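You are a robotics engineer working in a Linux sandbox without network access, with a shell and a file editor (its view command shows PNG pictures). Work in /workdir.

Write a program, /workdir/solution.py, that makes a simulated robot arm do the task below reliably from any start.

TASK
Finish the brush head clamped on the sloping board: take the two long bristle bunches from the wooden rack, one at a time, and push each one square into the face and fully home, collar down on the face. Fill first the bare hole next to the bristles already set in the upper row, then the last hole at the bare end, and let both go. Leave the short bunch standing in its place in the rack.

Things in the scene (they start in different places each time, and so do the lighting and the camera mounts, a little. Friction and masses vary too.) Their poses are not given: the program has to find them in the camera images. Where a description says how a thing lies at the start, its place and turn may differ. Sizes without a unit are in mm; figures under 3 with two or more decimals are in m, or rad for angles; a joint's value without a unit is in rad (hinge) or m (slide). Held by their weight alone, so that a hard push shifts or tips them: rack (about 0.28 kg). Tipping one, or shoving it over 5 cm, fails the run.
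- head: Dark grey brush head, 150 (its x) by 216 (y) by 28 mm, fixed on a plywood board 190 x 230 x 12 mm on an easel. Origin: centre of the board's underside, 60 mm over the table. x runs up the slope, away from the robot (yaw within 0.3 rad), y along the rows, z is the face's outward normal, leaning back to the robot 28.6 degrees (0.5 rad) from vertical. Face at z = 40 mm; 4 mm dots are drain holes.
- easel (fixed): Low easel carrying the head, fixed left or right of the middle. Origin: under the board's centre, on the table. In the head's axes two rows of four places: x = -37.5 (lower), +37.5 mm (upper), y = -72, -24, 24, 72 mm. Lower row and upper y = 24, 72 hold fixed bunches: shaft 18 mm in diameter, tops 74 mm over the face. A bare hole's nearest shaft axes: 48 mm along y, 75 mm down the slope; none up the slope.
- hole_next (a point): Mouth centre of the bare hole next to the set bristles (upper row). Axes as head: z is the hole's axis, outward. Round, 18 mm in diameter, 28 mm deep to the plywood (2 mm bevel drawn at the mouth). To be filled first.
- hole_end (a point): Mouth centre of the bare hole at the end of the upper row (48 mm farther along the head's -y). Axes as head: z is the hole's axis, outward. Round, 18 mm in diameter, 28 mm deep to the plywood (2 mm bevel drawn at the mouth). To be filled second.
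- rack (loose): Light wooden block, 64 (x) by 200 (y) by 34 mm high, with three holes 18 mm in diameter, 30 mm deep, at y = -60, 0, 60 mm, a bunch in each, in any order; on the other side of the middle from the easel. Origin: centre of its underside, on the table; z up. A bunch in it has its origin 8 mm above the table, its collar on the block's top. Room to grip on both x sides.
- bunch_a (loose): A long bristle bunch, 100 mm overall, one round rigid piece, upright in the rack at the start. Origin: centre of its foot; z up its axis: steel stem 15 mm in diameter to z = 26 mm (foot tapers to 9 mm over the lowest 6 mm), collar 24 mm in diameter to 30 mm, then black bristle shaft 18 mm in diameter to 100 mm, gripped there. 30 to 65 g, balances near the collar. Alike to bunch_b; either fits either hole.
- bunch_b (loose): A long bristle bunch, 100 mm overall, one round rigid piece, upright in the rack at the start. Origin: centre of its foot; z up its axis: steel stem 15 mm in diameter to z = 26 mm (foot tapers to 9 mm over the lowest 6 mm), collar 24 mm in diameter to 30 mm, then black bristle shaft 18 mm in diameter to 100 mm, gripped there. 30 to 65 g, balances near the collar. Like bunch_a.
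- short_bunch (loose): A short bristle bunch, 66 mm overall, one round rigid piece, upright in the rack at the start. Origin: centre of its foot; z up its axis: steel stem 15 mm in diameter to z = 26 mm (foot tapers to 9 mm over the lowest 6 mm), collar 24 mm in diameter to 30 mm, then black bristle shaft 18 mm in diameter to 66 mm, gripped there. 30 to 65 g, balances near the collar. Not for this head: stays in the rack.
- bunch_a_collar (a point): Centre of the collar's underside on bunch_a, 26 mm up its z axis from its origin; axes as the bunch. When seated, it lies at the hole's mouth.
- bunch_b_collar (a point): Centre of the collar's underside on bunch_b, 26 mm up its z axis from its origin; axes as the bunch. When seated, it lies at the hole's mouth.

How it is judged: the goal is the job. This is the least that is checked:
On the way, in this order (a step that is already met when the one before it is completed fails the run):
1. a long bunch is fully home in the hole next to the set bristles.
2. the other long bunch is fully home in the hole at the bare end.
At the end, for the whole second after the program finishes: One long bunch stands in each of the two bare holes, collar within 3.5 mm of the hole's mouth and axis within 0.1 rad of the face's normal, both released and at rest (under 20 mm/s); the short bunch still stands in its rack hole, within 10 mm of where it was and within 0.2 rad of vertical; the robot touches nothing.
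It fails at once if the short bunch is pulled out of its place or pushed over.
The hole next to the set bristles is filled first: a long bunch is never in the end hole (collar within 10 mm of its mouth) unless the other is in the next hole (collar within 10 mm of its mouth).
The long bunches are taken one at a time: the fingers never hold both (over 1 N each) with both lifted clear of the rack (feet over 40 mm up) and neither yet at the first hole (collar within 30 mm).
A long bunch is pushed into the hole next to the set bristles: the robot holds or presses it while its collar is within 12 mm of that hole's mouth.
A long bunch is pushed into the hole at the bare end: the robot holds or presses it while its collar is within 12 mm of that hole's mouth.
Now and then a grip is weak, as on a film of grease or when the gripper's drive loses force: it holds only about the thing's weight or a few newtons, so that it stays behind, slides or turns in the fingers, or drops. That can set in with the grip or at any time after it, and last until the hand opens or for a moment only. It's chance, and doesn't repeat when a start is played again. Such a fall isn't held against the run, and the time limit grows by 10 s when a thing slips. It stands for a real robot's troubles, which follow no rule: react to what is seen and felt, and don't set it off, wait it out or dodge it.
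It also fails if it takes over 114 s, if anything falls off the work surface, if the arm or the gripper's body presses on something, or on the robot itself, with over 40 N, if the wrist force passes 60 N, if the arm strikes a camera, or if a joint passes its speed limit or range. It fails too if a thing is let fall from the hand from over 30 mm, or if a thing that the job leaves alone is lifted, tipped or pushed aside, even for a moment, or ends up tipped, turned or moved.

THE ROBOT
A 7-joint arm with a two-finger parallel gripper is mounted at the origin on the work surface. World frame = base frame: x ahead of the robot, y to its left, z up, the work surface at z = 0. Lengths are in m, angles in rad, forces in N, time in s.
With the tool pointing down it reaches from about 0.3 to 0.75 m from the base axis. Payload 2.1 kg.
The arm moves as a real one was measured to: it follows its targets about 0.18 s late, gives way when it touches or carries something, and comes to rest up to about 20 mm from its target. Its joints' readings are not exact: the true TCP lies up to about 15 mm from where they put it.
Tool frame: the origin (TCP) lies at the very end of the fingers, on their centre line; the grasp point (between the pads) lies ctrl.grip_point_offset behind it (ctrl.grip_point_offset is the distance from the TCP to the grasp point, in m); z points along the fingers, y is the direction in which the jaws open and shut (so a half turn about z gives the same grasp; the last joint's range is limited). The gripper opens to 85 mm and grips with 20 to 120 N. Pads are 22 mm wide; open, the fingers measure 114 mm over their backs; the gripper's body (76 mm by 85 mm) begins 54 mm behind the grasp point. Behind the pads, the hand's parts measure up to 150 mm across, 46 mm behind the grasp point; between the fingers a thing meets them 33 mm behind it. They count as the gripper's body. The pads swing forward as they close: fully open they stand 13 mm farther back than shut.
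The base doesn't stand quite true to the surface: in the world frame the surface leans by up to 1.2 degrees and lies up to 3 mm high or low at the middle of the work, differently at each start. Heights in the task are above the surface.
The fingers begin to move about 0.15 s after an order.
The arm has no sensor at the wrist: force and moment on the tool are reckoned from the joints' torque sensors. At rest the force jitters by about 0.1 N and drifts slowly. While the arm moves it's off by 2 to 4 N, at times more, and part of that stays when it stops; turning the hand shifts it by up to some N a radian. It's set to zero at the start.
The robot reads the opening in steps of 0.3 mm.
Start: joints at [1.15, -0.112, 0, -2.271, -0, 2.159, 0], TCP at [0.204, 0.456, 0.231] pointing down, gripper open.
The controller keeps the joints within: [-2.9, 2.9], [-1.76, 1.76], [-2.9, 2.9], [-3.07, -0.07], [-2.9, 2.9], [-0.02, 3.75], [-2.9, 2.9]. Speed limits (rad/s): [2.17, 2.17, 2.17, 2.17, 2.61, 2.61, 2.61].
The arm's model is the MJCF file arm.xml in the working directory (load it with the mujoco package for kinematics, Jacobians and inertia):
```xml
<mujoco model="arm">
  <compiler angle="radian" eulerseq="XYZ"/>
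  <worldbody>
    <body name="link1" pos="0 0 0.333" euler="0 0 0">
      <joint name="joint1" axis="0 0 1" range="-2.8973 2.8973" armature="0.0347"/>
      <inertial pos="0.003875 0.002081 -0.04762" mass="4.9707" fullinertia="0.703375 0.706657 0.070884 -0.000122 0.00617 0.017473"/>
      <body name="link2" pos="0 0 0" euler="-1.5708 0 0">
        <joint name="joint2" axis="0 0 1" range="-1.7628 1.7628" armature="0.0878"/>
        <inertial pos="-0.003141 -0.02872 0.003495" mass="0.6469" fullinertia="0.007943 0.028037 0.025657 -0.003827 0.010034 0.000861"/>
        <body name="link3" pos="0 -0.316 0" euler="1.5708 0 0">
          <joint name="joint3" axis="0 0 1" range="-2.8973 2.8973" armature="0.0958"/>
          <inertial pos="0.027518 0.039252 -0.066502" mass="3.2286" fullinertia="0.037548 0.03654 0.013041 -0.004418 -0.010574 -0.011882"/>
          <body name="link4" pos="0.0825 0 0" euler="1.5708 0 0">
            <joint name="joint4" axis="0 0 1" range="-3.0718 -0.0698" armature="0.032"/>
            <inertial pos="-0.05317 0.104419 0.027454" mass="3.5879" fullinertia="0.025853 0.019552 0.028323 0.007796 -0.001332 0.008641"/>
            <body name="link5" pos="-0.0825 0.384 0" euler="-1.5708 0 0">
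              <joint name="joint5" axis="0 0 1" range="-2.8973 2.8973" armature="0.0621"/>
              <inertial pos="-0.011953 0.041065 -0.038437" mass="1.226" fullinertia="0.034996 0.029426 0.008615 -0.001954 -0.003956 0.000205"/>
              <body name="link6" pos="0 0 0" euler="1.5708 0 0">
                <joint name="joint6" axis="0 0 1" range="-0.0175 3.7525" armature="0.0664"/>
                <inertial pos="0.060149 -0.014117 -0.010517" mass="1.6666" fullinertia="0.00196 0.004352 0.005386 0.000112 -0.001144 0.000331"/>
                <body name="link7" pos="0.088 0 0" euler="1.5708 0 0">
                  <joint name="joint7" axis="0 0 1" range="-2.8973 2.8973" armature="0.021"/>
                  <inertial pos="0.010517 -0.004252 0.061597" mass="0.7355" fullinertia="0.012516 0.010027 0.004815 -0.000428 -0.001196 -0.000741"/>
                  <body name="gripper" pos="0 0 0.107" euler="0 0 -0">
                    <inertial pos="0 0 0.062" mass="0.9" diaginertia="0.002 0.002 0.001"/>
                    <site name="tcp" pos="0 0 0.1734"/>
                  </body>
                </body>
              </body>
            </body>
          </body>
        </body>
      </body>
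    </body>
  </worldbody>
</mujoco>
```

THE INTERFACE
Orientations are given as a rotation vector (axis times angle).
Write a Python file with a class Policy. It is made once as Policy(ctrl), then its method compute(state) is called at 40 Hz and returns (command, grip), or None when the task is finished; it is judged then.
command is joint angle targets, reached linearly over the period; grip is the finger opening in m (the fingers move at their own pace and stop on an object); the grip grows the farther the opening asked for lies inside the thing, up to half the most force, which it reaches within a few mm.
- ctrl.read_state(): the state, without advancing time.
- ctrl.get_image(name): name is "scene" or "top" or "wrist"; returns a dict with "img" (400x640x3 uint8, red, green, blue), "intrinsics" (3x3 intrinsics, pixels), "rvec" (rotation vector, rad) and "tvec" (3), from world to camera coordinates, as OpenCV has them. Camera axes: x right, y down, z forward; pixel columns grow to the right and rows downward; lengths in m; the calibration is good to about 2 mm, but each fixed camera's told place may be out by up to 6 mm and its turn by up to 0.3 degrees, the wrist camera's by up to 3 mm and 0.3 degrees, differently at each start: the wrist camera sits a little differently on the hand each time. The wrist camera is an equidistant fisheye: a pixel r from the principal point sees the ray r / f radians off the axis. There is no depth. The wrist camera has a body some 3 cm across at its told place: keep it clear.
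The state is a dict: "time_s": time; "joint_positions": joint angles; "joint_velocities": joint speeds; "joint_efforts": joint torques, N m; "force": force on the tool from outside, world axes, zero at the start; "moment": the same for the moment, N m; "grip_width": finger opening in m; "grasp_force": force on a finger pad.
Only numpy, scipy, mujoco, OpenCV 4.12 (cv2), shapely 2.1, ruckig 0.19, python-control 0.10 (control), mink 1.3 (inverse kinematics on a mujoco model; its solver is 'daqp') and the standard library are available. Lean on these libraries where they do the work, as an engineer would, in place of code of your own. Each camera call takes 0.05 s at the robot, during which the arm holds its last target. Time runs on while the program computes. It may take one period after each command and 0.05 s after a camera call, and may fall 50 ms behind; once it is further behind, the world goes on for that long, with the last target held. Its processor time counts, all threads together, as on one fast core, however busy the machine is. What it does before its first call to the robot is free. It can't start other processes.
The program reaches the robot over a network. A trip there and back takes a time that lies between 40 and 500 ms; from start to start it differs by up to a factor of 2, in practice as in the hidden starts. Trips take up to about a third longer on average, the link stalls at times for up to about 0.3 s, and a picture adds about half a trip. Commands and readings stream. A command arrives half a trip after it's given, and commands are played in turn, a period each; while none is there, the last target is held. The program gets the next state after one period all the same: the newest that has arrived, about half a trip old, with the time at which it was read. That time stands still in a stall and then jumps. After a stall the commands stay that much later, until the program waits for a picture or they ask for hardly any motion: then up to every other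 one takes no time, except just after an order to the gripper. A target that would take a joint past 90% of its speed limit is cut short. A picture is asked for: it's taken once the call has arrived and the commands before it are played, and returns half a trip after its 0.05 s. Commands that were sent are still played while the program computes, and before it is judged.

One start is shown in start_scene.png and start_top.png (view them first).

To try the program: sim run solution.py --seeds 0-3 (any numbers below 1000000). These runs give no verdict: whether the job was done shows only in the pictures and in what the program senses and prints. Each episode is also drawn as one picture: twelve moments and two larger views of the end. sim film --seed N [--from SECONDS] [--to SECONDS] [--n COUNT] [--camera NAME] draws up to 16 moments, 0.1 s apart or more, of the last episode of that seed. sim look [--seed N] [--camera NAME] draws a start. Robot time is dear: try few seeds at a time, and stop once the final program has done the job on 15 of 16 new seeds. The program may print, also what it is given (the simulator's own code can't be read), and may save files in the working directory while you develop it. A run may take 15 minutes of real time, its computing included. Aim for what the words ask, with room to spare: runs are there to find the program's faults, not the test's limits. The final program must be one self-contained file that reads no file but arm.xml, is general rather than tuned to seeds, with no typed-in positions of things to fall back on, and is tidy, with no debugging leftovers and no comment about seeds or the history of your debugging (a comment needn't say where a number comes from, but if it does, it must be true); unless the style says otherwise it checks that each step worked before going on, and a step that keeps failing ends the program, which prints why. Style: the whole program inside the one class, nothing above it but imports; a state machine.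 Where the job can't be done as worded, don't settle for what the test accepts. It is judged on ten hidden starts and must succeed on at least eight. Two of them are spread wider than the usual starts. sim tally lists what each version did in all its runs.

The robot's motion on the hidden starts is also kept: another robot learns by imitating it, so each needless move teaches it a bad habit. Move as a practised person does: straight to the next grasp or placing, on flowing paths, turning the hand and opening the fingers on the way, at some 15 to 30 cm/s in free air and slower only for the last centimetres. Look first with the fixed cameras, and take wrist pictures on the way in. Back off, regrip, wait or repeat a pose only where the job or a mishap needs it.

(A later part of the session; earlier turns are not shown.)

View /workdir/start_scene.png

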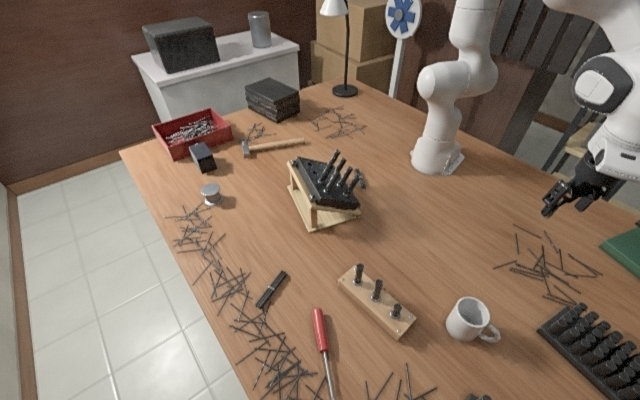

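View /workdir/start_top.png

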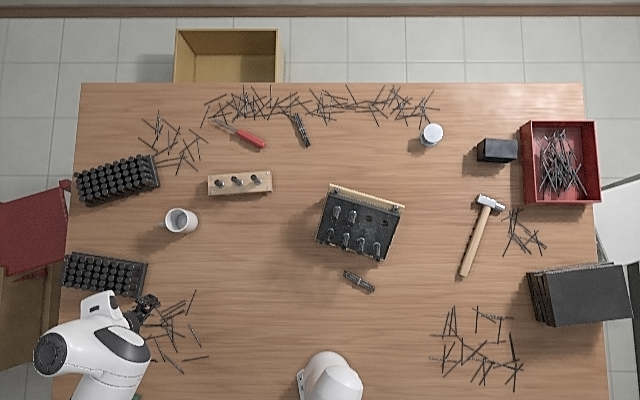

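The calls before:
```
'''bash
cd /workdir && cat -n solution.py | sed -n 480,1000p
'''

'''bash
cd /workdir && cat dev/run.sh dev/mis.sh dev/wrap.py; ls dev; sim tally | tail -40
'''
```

```text
   480	        head = [slab(self.HEAD_HALF, self.FACE)] + [shaft(*place, self.FACE, self.FACE + self.LONG - self.STEM)
   481	                                                    for place in self.SET_BUNCHES + self.HOLES[:self.filled]]
   482	        rack = [slab(self.RACK_HALF, self.RACK_TOP)] + [shaft(0, y, self.RACK_TOP, self.RACK_FOOT + length)
   483	                                                        for y, length in zip(self.SLOTS, self.lengths) if length]
   484	        return np.vstack([board, board * (1, 1, 0.2), self.apply(self.head, np.vstack(head)),
   485	                          self.apply(self.rack, np.vstack(rack))])
   486	
   487	    def clearance(self, tool, obstacles, opening=OPEN, loaded=False):
   488	        """Least distance from the hand, taken as boxes (centre, half size), to the obstacles."""
   489	        half = opening / 2
   490	        boxes = [((0, side * (half + 0.008), -0.02), (0.012, 0.008, 0.02)) for side in (1, -1)]
   491	        boxes += [((0, side * (half + 0.018), -0.048), (0.02, 0.018, 0.013)) for side in (1, -1)]
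   492	        boxes += [((0, 0, -0.09), (0.02, 0.064 + 0.27 * half, 0.03)), ((0, 0, -0.12), (0.038, 0.043, 0.048)),
   493	                  ((0, 0, -0.25), (0.06, 0.06, 0.08)), (self.CAMERA_AT, (0.02, 0.02, 0.02))]
   494	        if loaded:
   495	            boxes += [(self.apply(self.in_hand, (0, 0, z)), (0.008,) * 3) for z in (0.008, 0.028, 0.048)]
   496	        centres, halves = np.array(boxes).transpose(1, 0, 2)
   497	        outside = np.maximum(np.abs(self.apply(np.linalg.inv(tool), obstacles)[:, None] - centres) - halves, 0)
   498	        return np.sqrt(np.einsum("ijk,ijk->ij", outside, outside).min()) - 0.01
   499	
   500	    def travel(self, goal, opening=None, guard=lambda: True):
   501	        """Leave by way_out and swing to the joint angles goal, arching over what is in between.
   502	        Returns False if guard stops the move."""
   503	        legs, self.way_out, loaded = self.way_out, [], self.opening == 0
   504	        start = self.solve(legs[-1][0], self.reference, anchor=self.reference) if legs else self.reference
   505	        # A held bunch may slide down in the fingers unnoticed, so it gets more headroom.
   506	        obstacles = self.obstacles(0.03 if loaded else 0.01)
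   507	        shares = np.linspace(0, 1, 33)
   508	        poses = [self.tool_pose(start + share * (goal - start)) for share in shares]
   509	        lifts = np.zeros(len(poses))
   510	        for i in range(1, len(poses) - 1):
   511	            lifts[i] = max(0, self.rack[2, 3] + 0.045 - poses[i][2, 3])
   512	            while lifts[i] < 0.2 and self.clearance(self.frame((0, 0, lifts[i])) @ poses[i], obstacles,
   513	                                                    max(self.opening, 0.018), loaded) < 0.02:
   514	                lifts[i] += 0.01
   515	        i = 0
   516	        while i < len(poses) - 1:  # the corners of a string drawn taut over the lifts
   517	            slopes = (lifts[i + 1:] - lifts[i]) / (shares[i + 1:] - shares[i])
   518	            i += len(slopes) - np.argmax(slopes[::-1])
   519	            q = start + shares[i] * (goal - start)
   520	            legs.append((self.solve(self.frame((0, 0, lifts[i])) @ poses[i], q, anchor=q) if lifts[i] else q, self.FAST))
   521	        return (yield from self.follow(legs, guard, opening))
   522	
   523	    # ---------------------------------------------------------------------------- motion
   524	
   525	    def tool_pose(self, q):
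   526	        self.data.qpos[:] = q
   527	        mujoco.mj_kinematics(self.model, self.data)
   528	        pose = np.eye(4)
   529	        pose[:3, :3], pose[:3, 3] = self.data.site_xmat[0].reshape(3, 3), self.data.site_xpos[0]
   530	        return pose
   531	
   532	    def solve(self, pose, q, rounds=12, anchor=None):
   533	        """Joint angles for a tool pose, searched from q. The bunch's foot comes first, then its
   534	        axis, then the turn about that. With an anchor, the axis tilts a little instead of the arm
   535	        swinging far from there near a singular posture."""
   536	        foot = self.model.site("foot")
   537	        foot.pos = self.model.site("tcp").pos + self.in_hand[:3, 3]
   538	        mujoco.mju_mat2Quat(foot.quat, self.in_hand[:3, :3].ravel())
   539	        self.posture.update(q)
   540	        self.foot_task.set_target(mink.SE3.from_matrix(pose @ self.in_hand))
   541	        self.posture_task.set_target(q if anchor is None else anchor)
   542	        self.posture_task.set_cost(0.0005 + (anchor is not None) * 0.008 * np.array([1, 0, 1, 0, 1, 0, 0]))
   543	        for i in range(rounds):
   544	            step = mink.solve_ik(self.posture, [self.foot_task, self.posture_task], 1.0, "daqp",
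   545	                                 damping=0.003 * 0.3 ** i if rounds > 3 else 1e-6, limits=self.limits)
   546	            self.posture.integrate_inplace(step / max(1, 2 * np.abs(step).max()), 1.0)
   547	        return self.posture.q
   548	
   549	    def pose_error(self, q, pose):
   550	        miss = self.tool_pose(q) - pose
   551	        return np.linalg.norm(miss[:3, 3]) + 0.1 * np.linalg.norm(miss[:3, 2]) + 0.02 * np.linalg.norm(miss[:3, 0])
   552	
   553	    def choose_posture(self, start, end):
   554	        """Joint angles at the tool pose start that are near the present ones, and from which the
   555	        arm goes straight to the pose end while staying soft: (cost, angles, error at end)."""
   556	        bearing = np.arctan2(start[1, 3], start[0, 3])
   557	        roll = (bearing - np.arctan2(start[1, 1], start[0, 1]) + np.pi / 2) % (2 * np.pi) - np.pi
   558	        length = np.linalg.norm((end - start)[:3, 3])
   559	        options = []
   560	        for wrist in (0, 0.6, -0.6, 1.2, -1.2):
   561	            q_end = self.solve(end, np.array([bearing, 0, 0, -2.3, wrist, 2.5, np.clip(roll - 0.8 * wrist, -2.8, 2.8)]))
   562	            q = self.solve(start, q_end, 6, q_end)
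   563	            stiffness = (q_end - q) @ self.impedance(q)[0] @ (q_end - q) / length ** 2
   564	            error = self.pose_error(q_end, end)
   565	            cost = (100 * error + 20 * self.pose_error(q, start) + stiffness / 1000
   566	                    + 0.7 * np.linalg.norm((q - self.reference)[:6]))
   567	            options.append((cost, q, error))
   568	        return min(options, key=lambda option: option[0])
   569	
   570	    def plan(self, legs):
   571	        """Joint angles, one set per period, along legs (goal, speed), with the corners rounded.
   572	        The tool goes straight to a goal that is a pose, the joints to one that is joint angles."""
   573	        knots, times = [self.reference], [0.0]
   574	        for goal, speed in legs:
   575	            q, start = knots[-1], self.tool_pose(knots[-1])
   576	            end = goal if goal.ndim == 2 else self.tool_pose(goal)
   577	            shift = (end - start)[:3, 3]
   578	            turn = Rotation.from_matrix(start[:3, :3].T @ end[:3, :3]).as_rotvec()
   579	            count = int(np.linalg.norm(shift) / 0.012 + np.linalg.norm(turn) / 0.1) + 1
   580	            for share in np.arange(1, count + 1) / count:
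   581	                if goal.ndim == 2:
   582	                    pose = self.frame(share * shift) @ start @ self.frame(rotvec=share * turn)
   583	                    knot = self.solve(pose, knots[-1], 2, self.reference)
   584	                else:
   585	                    knot = q + share * (goal - q)
   586	                distance = np.linalg.norm((self.tool_pose(knot) - self.tool_pose(knots[-1]))[:3, 3])
   587	                times.append(times[-1] + max(distance / speed, np.abs(knot - knots[-1]).max() / self.JOINT_SPEED, 1e-4))
   588	                knots.append(knot)
   589	        window = np.hanning(round(self.BLEND / self.PERIOD) + 1)
   590	        clock = np.arange(-self.BLEND / 2, times[-1] + self.BLEND / 2 + self.PERIOD, self.PERIOD)
   591	        path = np.stack([np.interp(clock, times, joint) for joint in np.array(knots).T], 1)
   592	        return convolve1d(path, window / window.sum(), axis=0, mode="nearest")
   593	
   594	    def follow(self, legs, guard=lambda: True, opening=None, closing=None):
   595	        """Move along legs, ordering opening half way and closing as the arm arrives. When guard
   596	        fails, brake and return False."""
   597	        path = self.plan(legs)
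   598	        velocity = np.gradient(path, self.PERIOD, axis=0)
   599	        acceleration = np.gradient(velocity, self.PERIOD, axis=0)
   600	        velocity[-1] = acceleration[-1] = 0
   601	        orders = {len(path) // 2: opening, len(path) - 6: closing}
   602	        heading = self.direction.copy()
   603	        for k, q in enumerate(path):
   604	            if orders.get(k) is not None:
   605	                self.opening = orders[k]
   606	            ahead = velocity[min(k + 2, len(path) - 1)]
   607	            heading = np.where(np.abs(ahead) > 0.003, np.sign(ahead), heading)
   608	            self.direction += np.clip(heading - self.direction, -0.5, 0.5)
   609	            self.drive(q, velocity[k], acceleration[k])
   610	            yield
   611	            if not guard():
   612	                for share in np.linspace(1, 0, 2 + int(12 * np.abs(velocity[k]).max()))[1:]:
   613	                    self.drive(self.reference + share * velocity[k] * self.PERIOD, share * velocity[k])
   614	                    yield
   615	                return False
   616	        return True
   617	
   618	    def impedance(self, q):
   619	        """The arm's stiffness and damping in the joints at q, and the Jacobian of its flange."""
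   620	        self.tool_pose(q)
   621	        mujoco.mj_comPos(self.model, self.data)
   622	        flange = np.zeros((6, 7))
   623	        mujoco.mj_jacBody(self.model, self.data, flange[:3], flange[3:], self.model.body("gripper").id)
   624	        return (np.diag(self.JOINT_STIFFNESS) + flange.T * self.FLANGE_STIFFNESS @ flange,
   625	                np.diag(self.JOINT_DAMPING) + flange.T * self.FLANGE_DAMPING @ flange, flange)
   626	
   627	    def drive(self, q, velocity=np.zeros(7), acceleration=np.zeros(7)):
   628	        """Make the soft arm pass through q: its target leads q by the torque that this takes."""
   629	        stiffness, damping, flange = self.impedance(q)
   630	        inertial = np.zeros(7)
   631	        mujoco.mj_makeM(self.model, self.data)
   632	        mujoco.mj_mulM(self.model, self.data, inertial, acceleration)
   633	        torque = (inertial + damping @ velocity + self.FRICTION * self.direction + self.bias
   634	                  + self.HAND_WEIGHT * flange[2])
   635	        self.reference = q
   636	        self.command = np.clip(q + np.linalg.solve(stiffness, torque), *(self.model.jnt_range + (-0.04, 0.04)).T)
   637	
   638	    def settle(self):
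   639	        """At rest in free air: learn the torque that is missing from where the arm has stopped."""
   640	        self.reading = self.ctrl.read_state()
   641	        q = np.array(self.reading["joint_positions"])
   642	        self.bias += np.clip(self.impedance(q)[0] @ (self.reference - q), -0.6, 0.6)
   643	        self.reference = q
   644	
   645	    def relax(self):
   646	        """Stop pressing: stay where the arm is."""
   647	        self.direction[:] = 0
   648	        self.drive(np.array(self.reading["joint_positions"]))
   649	
   650	    def wait(self, limit, until=lambda: False):
   651	        for _ in range(round(limit / self.PERIOD)):
   652	            if until():
   653	                return
   654	            yield
   655	
   656	    # -------------------------------------------------------------------------- pictures
   657	
   658	    def make_view(self, shot, fisheye):
   659	        red, green, blue = cv2.split(shot["img"].astype(np.float32))
   660	        light = (red + green + blue) / 3 + 20
   661	        channels = (np.log(light), 8 * (green - (red + blue) / 2) / light, 1.5 * (red - blue) / light)
   662	        k = np.asarray(shot["intrinsics"])
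   663	        return SimpleNamespace(
   664	            channels=[cv2.GaussianBlur(c, (0, 0), blur) for c, blur in zip(channels, (0.6, 1.0, 0.8))],
   665	            pose=np.linalg.inv(self.frame(shot["tvec"], shot["rvec"])), focal=float(k[0, 0]),
   666	            centre=k[:2, 2].tolist(), fisheye=fisheye, size=light.shape[::-1], tool=None, hand=[])
   667	
   668	    def fixed_view(self, name):
   669	        return self.make_view(self.ctrl.get_image(name), False)
   670	
   671	    def wrist_view(self):
   672	        """A wrist picture. Its hand lists what blocks the view, as cylinders in tool axes."""
   673	        view = self.make_view(self.ctrl.get_image("wrist"), True)
   674	        self.reading = self.ctrl.read_state()
   675	        if self.mount is None:
   676	            self.mount = np.linalg.inv(self.tool_pose(self.reading["joint_positions"])) @ view.pose
   677	        view.tool = view.pose @ np.linalg.inv(self.mount)
   678	        view.pose = view.tool @ self.mount_error @ self.mount
   679	        view.size = (view.size[0], self.HAND_ROW)
   680	        view.hand = [(0, side * (self.reading["grip_width"] / 2 + 0.006), -0.1, 0, 0.016) for side in (1, -1)]
   681	        return view
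   682	
   683	    @staticmethod
   684	    def pixels_of(view, p):
   685	        """Pixels of points given in camera axes."""
   686	        if view.fisheye:
   687	            radius = np.sqrt(p[..., 0] ** 2 + p[..., 1] ** 2) + 1e-9
   688	            scale = view.focal * np.arctan2(radius, p[..., 2]) / radius
   689	        else:
   690	            scale = view.focal / p[..., 2]
   691	        return np.stack([view.centre[i] + scale * p[..., i] for i in (0, 1)], -1)
   692	
   693	    def project(self, view, pose, points):
   694	        """Pixels of points given in the axes of pose."""
   695	        return self.pixels_of(view, self.apply(np.linalg.inv(view.pose) @ pose, points))
   696	
   697	    @staticmethod
   698	    def sample(image, pixels):
   699	        return cv2.remap(image, np.asarray(pixels, np.float32), None, cv2.INTER_LINEAR, borderMode=cv2.BORDER_REPLICATE)
   700	
   701	    def plan_view(self, view, channel, height, cell):
   702	        """A channel resampled on a level plane over the work area, and the points of that grid."""
   703	        xs, ys = (np.arange(*limits, cell) for limits in self.WORK_AREA)
   704	        grid = np.stack(np.meshgrid(xs, ys, [height], indexing="ij"), -1)[:, :, 0]
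   705	        return self.sample(view.channels[channel], self.project(view, np.eye(4), grid)), grid
   706	
   707	    # ----------------------------------------------------------------------- edge models
   708	    # A model gives, for the camera's place (eye) in the thing's axes, a table of edge points:
   709	    # position, tangent (the inside is on its left), the channel that shows the edge, and the sign
< truncated lines 231-305 >
...	        return edges[self.unhidden(edges[:, :3], eye, solids)]
   785	
   786	    def bunch_model(self, eye):
   787	        """A long bunch against any background: its rims, its stem and the lines of its bristles."""
   788	        angles = np.arctan2(eye[1], eye[0]) + np.linspace(-1.2, 1.2, 5)
   789	        edges = np.vstack([self.circle((0, 0, self.COLLAR_TOP), self.COLLAR_R, self.BRIGHT, 0, 64),
   790	                           self.circle((0, 0, self.COLLAR_TOP), self.SHAFT_R, self.BRIGHT, 1),
   791	                           self.circle((0, 0, self.LONG - 0.0005), self.SHAFT_R - 0.001, self.BRIGHT, 0),
   792	                           self.flanks(eye, 0, 0, 0.006, self.STEM, self.STEM_R, self.BRIGHT, 0, 0.002)]
   793	                          + [self.segment((x, y, 0.034), (x, y, 0.095), self.BRIGHT, 0, 0.008)
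   794	                             for x, y in self.SHAFT_R * np.c_[np.cos(angles), np.sin(angles)]])
   795	        solids = [(0, 0, self.COLLAR_TOP, self.LONG - 0.002, self.SHAFT_R - 0.0003),
   796	                  (0, 0, self.STEM, self.COLLAR_TOP - 0.0005, self.COLLAR_R - 0.0003)]
   797	        return edges[self.unhidden(edges[:, :3], eye, solids)]
   798	
   799	    def lying_model(self, eye):
   800	        """A long bunch that lies on wood, which also shows its outline."""
   801	        parts = [(0.006, self.STEM - 0.002, self.STEM_R), (self.STEM, self.COLLAR_TOP, self.COLLAR_R),
   802	                 (self.COLLAR_TOP + 0.004, self.LONG - 0.003, self.SHAFT_R)]
   803	        return np.vstack([self.flanks(eye, 0, 0, *part, channel, sign, 0.003) for part in parts
   804	                          for channel, sign in ((self.BRIGHT, 0), (self.WARM, 1))] + [self.bunch_model(eye)])
   805	
   806	    def pad_model(self, opening):
   807	        """The outline of the two pads in tool axes. They swing forward on 57 mm links."""
   808	        x, y = self.PAD_HALF, opening / 2
   809	        tip = np.sqrt(0.057 ** 2 - (y - 0.0055) ** 2) - 0.0567
   810	        lines = [((0.004 - x, -y, tip), (x - 0.002, -y, tip)), ((x, -y, tip - 0.003), (x, -y, tip - 0.03)),
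   811	                 ((x - 0.002, y, tip), (0.004 - x, y, tip)),
   812	                 ((0.003 - x, y + 0.001, tip), (0.003 - x, y + 0.006, tip)),
   813	                 ((0.003 - x, -y - 0.006, tip), (0.003 - x, -y - 0.001, tip))]
   814	        return np.vstack([self.segment(a, b, channel, 1, 0.001) for a, b in lines for channel in (self.BRIGHT, self.WARM)])
   815	
   816	    # -------------------------------------------------------------------- fitting models
   817	
   818	    def visible_edges(self, view, pose, model):
   819	        """The model's edge points that the view shows, their pixels and their outward normals."""
   820	        edges = model(self.apply(np.linalg.inv(pose), view.pose[:3, 3]))
   821	        pixels = self.project(view, pose, edges[:, :3])
   822	        keep = ((pixels > 3) & (pixels + 4 < view.size)).all(1)
   823	        if view.hand:
   824	            to_tool = np.linalg.inv(view.tool)
   825	            keep &= self.unhidden(self.apply(to_tool @ pose, edges[:, :3]), self.apply(to_tool, view.pose[:3, 3]), view.hand)
   826	        edges, pixels = edges[keep], pixels[keep]
   827	        along = self.project(view, pose, edges[:, :3] + 1e-4 * edges[:, 3:6]) - pixels
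   828	        along /= np.linalg.norm(along, axis=1, keepdims=True) + 1e-12
   829	        return edges, pixels, along[:, ::-1] * (-1, 1)
   830	
   831	    def edge_strength(self, view, edges, pixels, normals):
   832	        """Step across each edge point, at several pixels (edge, candidate, 2) apiece. Where the
   833	        sign is unknown, it is how far the step across exceeds the step along."""
   834	        strength = np.zeros(pixels.shape[:2], np.float32)
   835	        for channel, sign in np.unique(edges[:, 6:], axis=0):
   836	            rows, image = (edges[:, 6:] == (channel, sign)).all(1), view.channels[int(channel)]
   837	            p, n = pixels[rows], normals[rows, None].astype(np.float32)
   838	            across = self.sample(image, p + n) - self.sample(image, p - n)
   839	            if sign:
   840	                strength[rows] = int(sign) * across
   841	            else:
   842	                t = n[..., ::-1] * np.float32((-1, 1))
   843	                strength[rows] = np.abs(across) - np.abs(self.sample(image, p + t) - self.sample(image, p - t))
   844	        return strength
   845	
   846	    @staticmethod
   847	    def shifts(reach, step):
   848	        """A grid of shifts, as transforms."""
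   849	        axes = [np.arange(-round(r / s), round(r / s) + 1) * s for r, s in np.broadcast(reach, step)]
   850	        grid = np.stack(np.meshgrid(*axes), -1).reshape(-1, 3)
   851	        moves = np.tile(np.eye(4), (len(grid), 1, 1))
   852	        moves[:, :3, 3] = grid
   853	        return moves
   854	
   855	    def turned(self, moves, pivot_z, reach, step):
   856	        """Each of moves after each of a grid of turns about a point on the z axis."""
   857	        turns = [self.frame((0, 0, pivot_z), rotvec) @ self.frame((0, 0, -pivot_z))
   858	                 for rotvec in self.shifts(reach, step)[:, :3, 3]]
   859	        return (np.array(turns)[:, None] @ moves).reshape(-1, 4, 4)
   860	
   861	    def evidence(self, view, pose, model, moves, span=1.0):
   862	        """Mean edge evidence, up to 1, for pose after each of moves in its own axes."""
   863	        edges, _, normals = self.visible_edges(view, pose, model)
   864	        if len(edges) < 8:
   865	            return np.zeros(len(moves))
   866	        rows = (np.linalg.inv(view.pose) @ pose @ moves)[:, :3].transpose(1, 2, 0).astype(np.float32)
   867	        points = np.c_[edges[:, :3], np.ones(len(edges))].astype(np.float32) @ rows
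   868	        pixels = self.pixels_of(view, np.moveaxis(points, 0, -1))
   869	        return np.clip(self.edge_strength(view, edges, pixels, span * normals), -0.1, 0.2).mean(0) / 0.2
   870	
   871	    def search(self, view, pose, model, moves, span=1.0):
   872	        """Pose after the best of moves, and its evidence."""
   873	        score = self.evidence(view, pose, model, moves, span)
   874	        return pose @ moves[score.argmax()], float(score.max())
   875	
   876	    def fit(self, view, pose, model, sigma, reaches=(4, 3, 2, 2)):
   877	        """Pull pose onto the edges that lie within reaches (pixels) of the model's. sigma is how
   878	        far it may shift and turn in its own axes. Returns it, and the share of edges found."""
   879	        sigma, total, share = np.maximum(sigma, 1e-7), np.zeros(6), 0.0
   880	        for reach in reaches:
   881	            edges, pixels, normals = self.visible_edges(view, pose, model)
   882	            if len(edges) < 8:
   883	                return pose, 0.0
   884	            offsets = np.arange(-reach - 0.5, reach + 0.6, 0.5)
   885	            profile = self.edge_strength(view, edges, pixels[:, None] + offsets[:, None] * normals[:, None], normals)
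   886	            peak = (profile * np.exp(-0.5 * (offsets / reach) ** 2))[:, 1:-1].argmax(1) + 1
   887	            before, best, after = (profile[np.arange(len(edges)), peak + i] for i in (-1, 0, 1))
   888	            bend = np.minimum(before - 2 * best + after, -1e-4)
   889	            error = offsets[peak] + 0.5 * np.clip(0.5 * (before - after) / bend, -2, 2)
   890	            trust = np.clip((best - 0.03) / 0.12, 0, 1)
   891	            jacobian = np.stack([((self.project(view, pose @ self.frame(d[:3], d[3:]), edges[:, :3]) - pixels)
   892	                                  * normals).sum(1) / 1e-4 for d in 1e-4 * np.eye(6)], 1)
   893	            step = np.zeros(6)
   894	            for _ in range(4):
   895	                weight = trust / (1 + ((error - jacobian @ step) / (0.3 * reach)) ** 2) ** 2
   896	                step = np.linalg.solve(jacobian.T @ (weight[:, None] * jacobian) + np.diag(sigma ** -2.0),
   897	                                       jacobian.T @ (weight * error) - total / sigma ** 2)
   898	            pose, total = pose @ self.frame(step[:3], step[3:]), total + step
   899	            share = float(np.mean((np.abs(error - jacobian @ step) < 1.0) & (trust > 0.2)))
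   900	        return pose, share
   901	
   902	    # --------------------------------------------------- finding things: fixed cameras
   903	
   904	    @staticmethod
   905	    def rectangles(evidence, grid, half, yaws):
   906	        """(Centre, yaw, contrast), best first, of rectangles that stand out from their surround."""
   907	        cell, band = grid[1, 0, 0] - grid[0, 0, 0], 0.02
   908	        n = round((np.hypot(*half) + band) / cell)
   909	        x, y = np.mgrid[-n:n + 1, -n:n + 1] * cell
   910	        scores = []
   911	        for yaw in yaws:
   912	            c, s = np.cos(yaw), np.sin(yaw)
   913	            outside = np.maximum(np.abs(c * x + s * y) - half[0], np.abs(c * y - s * x) - half[1])
   914	            inner = np.clip(0.5 - outside / cell, 0, 1)
   915	            ring = (1 - inner) * (outside < band)
   916	            kernel = (inner / inner.sum() - ring / ring.sum()).astype(np.float32)
   917	            scores.append(cv2.filter2D(evidence, -1, kernel, borderType=cv2.BORDER_CONSTANT))
   918	        score, turn = np.max(scores, 0), np.argmax(scores, 0)
   919	        for _ in range(4):
   920	            at = np.unravel_index(score.argmax(), score.shape)
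   921	            yield grid[at], yaws[turn[at]], score[at]
   922	            score[np.linalg.norm(grid - grid[at], axis=-1) < 0.06] = -np.inf
   923	
   924	    def locate(self, top, candidates, model, reach):
   925	        """The first of candidates (level poses) at which the top picture bears the model out,
   926	        unless a later one does so much better."""
   927	        moves = self.turned(self.shifts((reach, reach, 0), 0.003), 0, (0, 0, 0.12), 0.06)
   928	        best, needed = None, 0.2
   929	        for pose in candidates:
   930	            pose, share = self.fit(top, self.search(top, pose, model, moves)[0], model, (0.02, 0.02, 0, 0, 0, 0.2), (3, 2, 2))
   931	            if share > needed:
   932	                best, needed = pose, share + 0.15
   933	            if share > 0.45:
   934	                break
   935	        return best
   936	
   937	    def find_head(self, top):
   938	        tilt = self.frame(rotvec=(0, -self.SLOPE, 0))
   939	        face = self.apply(tilt, (0, 0, self.FACE))
   940	        warm, grid = self.plan_view(top, self.WARM, self.HEAD_HEIGHT + face[2], 0.008)
   941	        grey = np.clip(1.6 - 2 * warm / np.median(warm), 0, 1)
   942	        half = (self.HEAD_HALF[0] * np.cos(self.SLOPE), self.HEAD_HALF[1])
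   943	        candidates = (self.frame(centre, (0, 0, yaw)) @ self.frame(-face)
   944	                      for centre, yaw, _ in self.rectangles(grey, grid, half, np.arange(-0.6, 0.61, 0.075)))
   945	
   946	        def model(eye):
   947	            edges = self.head_model(eye @ tilt[:3, :3], 0)
   948	            return np.c_[self.apply(tilt, edges[:, :3]), self.apply(tilt, edges[:, 3:6]), edges[:, 6:]]
   949	
   950	        level = self.locate(top, candidates, model, 0.024)
   951	        return None if level is None else level @ tilt
   952	
   953	    def covers(self, pose, half, grid):
   954	        """Which points of a plan view's grid lie over the rectangle half in the axes of pose."""
   955	        return (np.abs(self.apply(np.linalg.inv(pose), grid)[..., :2]) < half).all(-1)
   956	
   957	    def find_rack(self, top, head):
   958	        yellow, grid = self.plan_view(top, self.YELLOW, self.RACK_TOP, 0.008)
   959	        warm, _ = self.plan_view(top, self.WARM, self.RACK_TOP, 0.008)
   960	        pale_wood = np.clip(yellow - np.median(yellow), 0, 0.3) * (warm > 0.4 * np.median(warm))
   961	        pale_wood[self.covers(head, self.BOARD_HALF, grid + (0, 0, 0.02))] = 0
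   962	        candidates = (self.frame(centre * (1, 1, 0), (0, 0, yaw))
   963	                      for centre, yaw, _ in self.rectangles(pale_wood, grid, self.RACK_HALF, np.arange(-1.5, 1.6, 0.1)))
   964	        return self.locate(top, candidates, lambda eye: self.rack_model(eye, [self.SHORT] * 3), 0.015)
   965	
   966	    def shortness(self, view, rack, y):
   967	        """From above: how much better the top of a short bunch fits the slot at y than a long one's."""
   968	        short, long = (self.search(view, rack, lambda eye: self.circle((0, y, self.RACK_FOOT + length - 0.003),
   969	                                                                       self.SHAFT_R, self.BRIGHT, 1),
   970	                                   self.shifts((0.002, 0.002, 0), 0.001))[1] for length in (self.SHORT, self.LONG))
   971	        return short - long
   972	
   973	    def tallness(self, view, rack, y):
   974	        """From the side: the evidence for a shaft at y above the height of the short bunch."""
   975	        low, high = self.RACK_FOOT + self.SHORT + 0.01, self.RACK_FOOT + self.LONG - 0.004
   976	        return self.search(view, rack, lambda eye: self.flanks(eye, 0, y, low, high, self.SHAFT_R, self.BRIGHT, 1, 0.002),
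   977	                           self.shifts((0.003, 0.003, 0), 0.001))[1]
   978	
   979	    def find_fallen(self, top):
   980	        """A lying bunch, either way round, where the table has got darker since the start."""
   981	        (before, grid), (after, _) = (self.plan_view(view, self.BRIGHT, self.SHAFT_R, 0.004) for view in (self.first_top, top))
   982	        darker = np.clip(before - after - 0.1, 0, 0.5)
   983	        darker[self.covers(np.linalg.inv(self.top_error) @ self.rack, self.RACK_HALF, grid)] = 0
   984	        darker[self.covers(np.linalg.inv(self.top_error) @ self.head, self.BOARD_HALF, grid + (0, 0, 0.05))] = 0
   985	        centre, yaw, contrast = next(self.rectangles(darker, grid, (0.035, self.SHAFT_R), np.arange(24) * np.pi / 24))
   986	        if contrast < 0.1:
   987	            return None
   988	        return self.lying_at(self.apply(self.top_error, centre), yaw)
   989	
   990	    def lying_at(self, centre, yaw):
   991	        """A lying bunch with the middle of its shaft at centre; its x axis points up."""
   992	        return (self.frame(centre, (0, 0, yaw)) @ self.frame(rotvec=(0, -np.pi / 2 - self.LYING_PITCH, 0))
   993	                @ self.frame((0, 0, -self.SHAFT_MIDDLE)))
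   994	
   995	    def bare_places(self):
   996	        """Poses for a lying bunch on bare table within easy reach, nearest to the bunch first."""
   997	        warm, grid = self.plan_view(self.first_top, self.WARM, 0, 0.005)
   998	        bare = cv2.erode(warm, cv2.getStructuringElement(cv2.MORPH_ELLIPSE, (31, 31))) > 0.6 * np.median(warm)
   999	        bare &= np.abs(np.linalg.norm(grid, axis=-1) - 0.52) < 0.12
  1000	        now, up = self.apply(self.bunch, (0, 0, self.SHAFT_MIDDLE)), self.rack[:3, 2]
```

```text
#!/bin/bash
cd /workdir; cat solution.py dev/wrap.py $2 > dev/logged.py; sim run dev/logged.py --seeds $1 | tee dev/last.txt
python - <<'P'
import re,os
for seed,f in re.findall(r'seed (\d+): .*?log (\S+pkl)',open('/workdir/dev/last.txt').read(),re.S):
    if os.path.exists(f):
        n=0
        while os.path.exists(t:=f'/workdir/dev/data/s{seed}_{n}.pkl'): n+=1
        os.rename(f,t); print('->',os.path.basename(t))
P
#!/bin/bash
cd /workdir; sed "s/__PLAN__/('$2','$3')/" dev/mishap.py > dev/mis_now.py; dev/run.sh $1 dev/mis_now.py


import pickle as _pk, time as _tm, os as _os
_Base = Policy
class _Ctrl:
    def __init__(s, c, p): s.c, s.p = c, p; s.grip_point_offset = c.grip_point_offset
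    def read_state(s): return s.c.read_state()
    def get_image(s, n):
        im = s.c.get_image(n); p = s.p
        p._pics.append(dict(name=n, k=len(p._log), shot=im, st=s.c.read_state(), state=p.state,
                            vars={k: __import__('copy').deepcopy(getattr(p, k, None)) for k in ('head','rack','lengths','slot','bunch','in_hand','mount_error','filled','mount','head_seen_from','lying_grip','top_error','roll','reference','home','opening')}))
        return im
class Policy(_Base):
    def __init__(s, ctrl):
        s._notes = []
        s._log, s._pics, s._settles, s._ev = [], [], [], []
        super().__init__(_Ctrl(ctrl, s))
        s._name = '/workdir/dev/data/run_%d.pkl' % int.from_bytes(_os.urandom(4), 'big')
        print('log', s._name)
    def settle(s, *a, **k):
        ref = s.reference.copy(); st = s.ctrl.read_state()
        s._settles.append(dict(k=len(s._log), state=s.state, ref=ref, st=st, cmd=s.command.copy(), dir=s.direction.copy(), bias=s.bias.copy()))
        return super().settle(*a, **k)
    def fit(s, view, pose, model, sigma, *a, **k):
        r = super().fit(view, pose, model, sigma, *a, **k)
        s._ev.append((len(s._pics) - 1, s.state, r[1], r[0]))
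        return r
    def _note(s, name, r):
        s._notes.append('%s=%s' % (name, r)); return r
    def check_in_hand(s, v, **k):
        a = s.in_hand.copy(); r = super().check_in_hand(v, **k)
        if r or np.abs(a-s.in_hand).max()>0: s._note('inhand', ((s.in_hand-a)[:3,3]*1e3).round(1).tolist()+[round(float(s.in_hand[0,2]-a[0,2]),2)])
        if s.state=='insert': s._note('h', round(s.collar_height()*1e3,1))
        return r
    def find_in_rack(s, v):
        r = super().find_in_rack(v); s._note('rackev', round(r[1],2)); return r
    def find_in_hole(s, v):
        r = super().find_in_hole(v); s._note('holeev', (round(r[1],2), round((np.linalg.inv(s.hole())@r[0])[2,3]*1e3+26))); return r
    def find_lying(s, *a):
        r = super().find_lying(*a); s._note('lying', round(float(r[1]),2)); return r
    def _dump(s):
        _pk.dump(dict(log=s._log, pics=s._pics, settles=s._settles, ev=s._ev), open(s._name, 'wb'))
    def compute(s, st):
        try: r = super().compute(st)
        except Exception:
            s._dump(); raise
        if r is None:
            s._dump()
            out=[]; last=None
            for l in s._log:
                if l[4]!=last: out.append('%s@%.1f'%(l[4],l[0]['time_s'])); last=l[4]
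            print(' '.join(out)); print(' '.join(s._notes))
            g=[l[0]['grasp_force'] for l in s._log if l[4] in('carry','insert')]
            if g and min(g)<40: print('WEAK force', round(min(g),1))
        else: s._log.append((st, r[0].copy(), r[1], s.reference.copy(), s.state))
        return r
a.py
cls.py
common.py
data
droptest.py
ed.py
ev.py
fitdyn.py
kin.py
last.txt
logged.py
looks
m.png
m6.png
mc.py
mis.sh
mis_now.py
mishap.py
n.png
n6.png
probe0.py
probe1.py
rec.py
run.sh
scene0.png
scene1.png
show.py
top0.png
top1.png
toptest.py
v1.py
vis.py
wrap.py
version 1, dev/probe0.py: 2 runs, on seeds 0-1; peak wrist force 0 N, highest fall 0 mm, largest shift of a thing to be left alone 0 mm
version 2, dev/probe1.py: 1 runs, on seeds 0; peak wrist force 2 N, highest fall 0 mm, largest shift of a thing to be left alone 0 mm
version 3, dev/logged.py: 7 runs, on seeds 0-6; peak wrist force 39 N, highest fall 0 mm, largest shift of a thing to be left alone 0 mm
version 4, dev/logged.py: 4 runs, on seeds 7-10; peak wrist force 3 N, highest fall 125 mm, largest shift of a thing to be left alone 102 mm
version 5, dev/logged.py: 6 runs, on seeds 9-14; peak wrist force 18 N, highest fall 0 mm, largest shift of a thing to be left alone 0 mm
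version 6, dev/logged.py: 1 runs, on seeds 15; peak wrist force 2 N, highest fall 0 mm, largest shift of a thing to be left alone 0 mm
version 7, dev/logged.py: 1 runs, on seeds 16; peak wrist force 14 N, highest fall 0 mm, largest shift of a thing to be left alone 0 mm
version 8, dev/logged.py: 1 runs, on seeds 15; peak wrist force 2 N, highest fall 102 mm, largest shift of a thing to be left alone 0 mm
version 9, dev/logged.py: 1 runs, on seeds 17; peak wrist force 18 N, highest fall 73 mm, largest shift of a thing to be left alone 0 mm
version 10, dev/logged.py: 2 runs, on seeds 18-19; peak wrist force 31 N, highest fall 78 mm, largest shift of a thing to be left alone 0 mm
version 11, dev/logged.py: 3 runs, on seeds 18-20; peak wrist force 22 N, highest fall 90 mm, largest shift of a thing to be left alone 1 mm
The program as it stands hasn't run.
```

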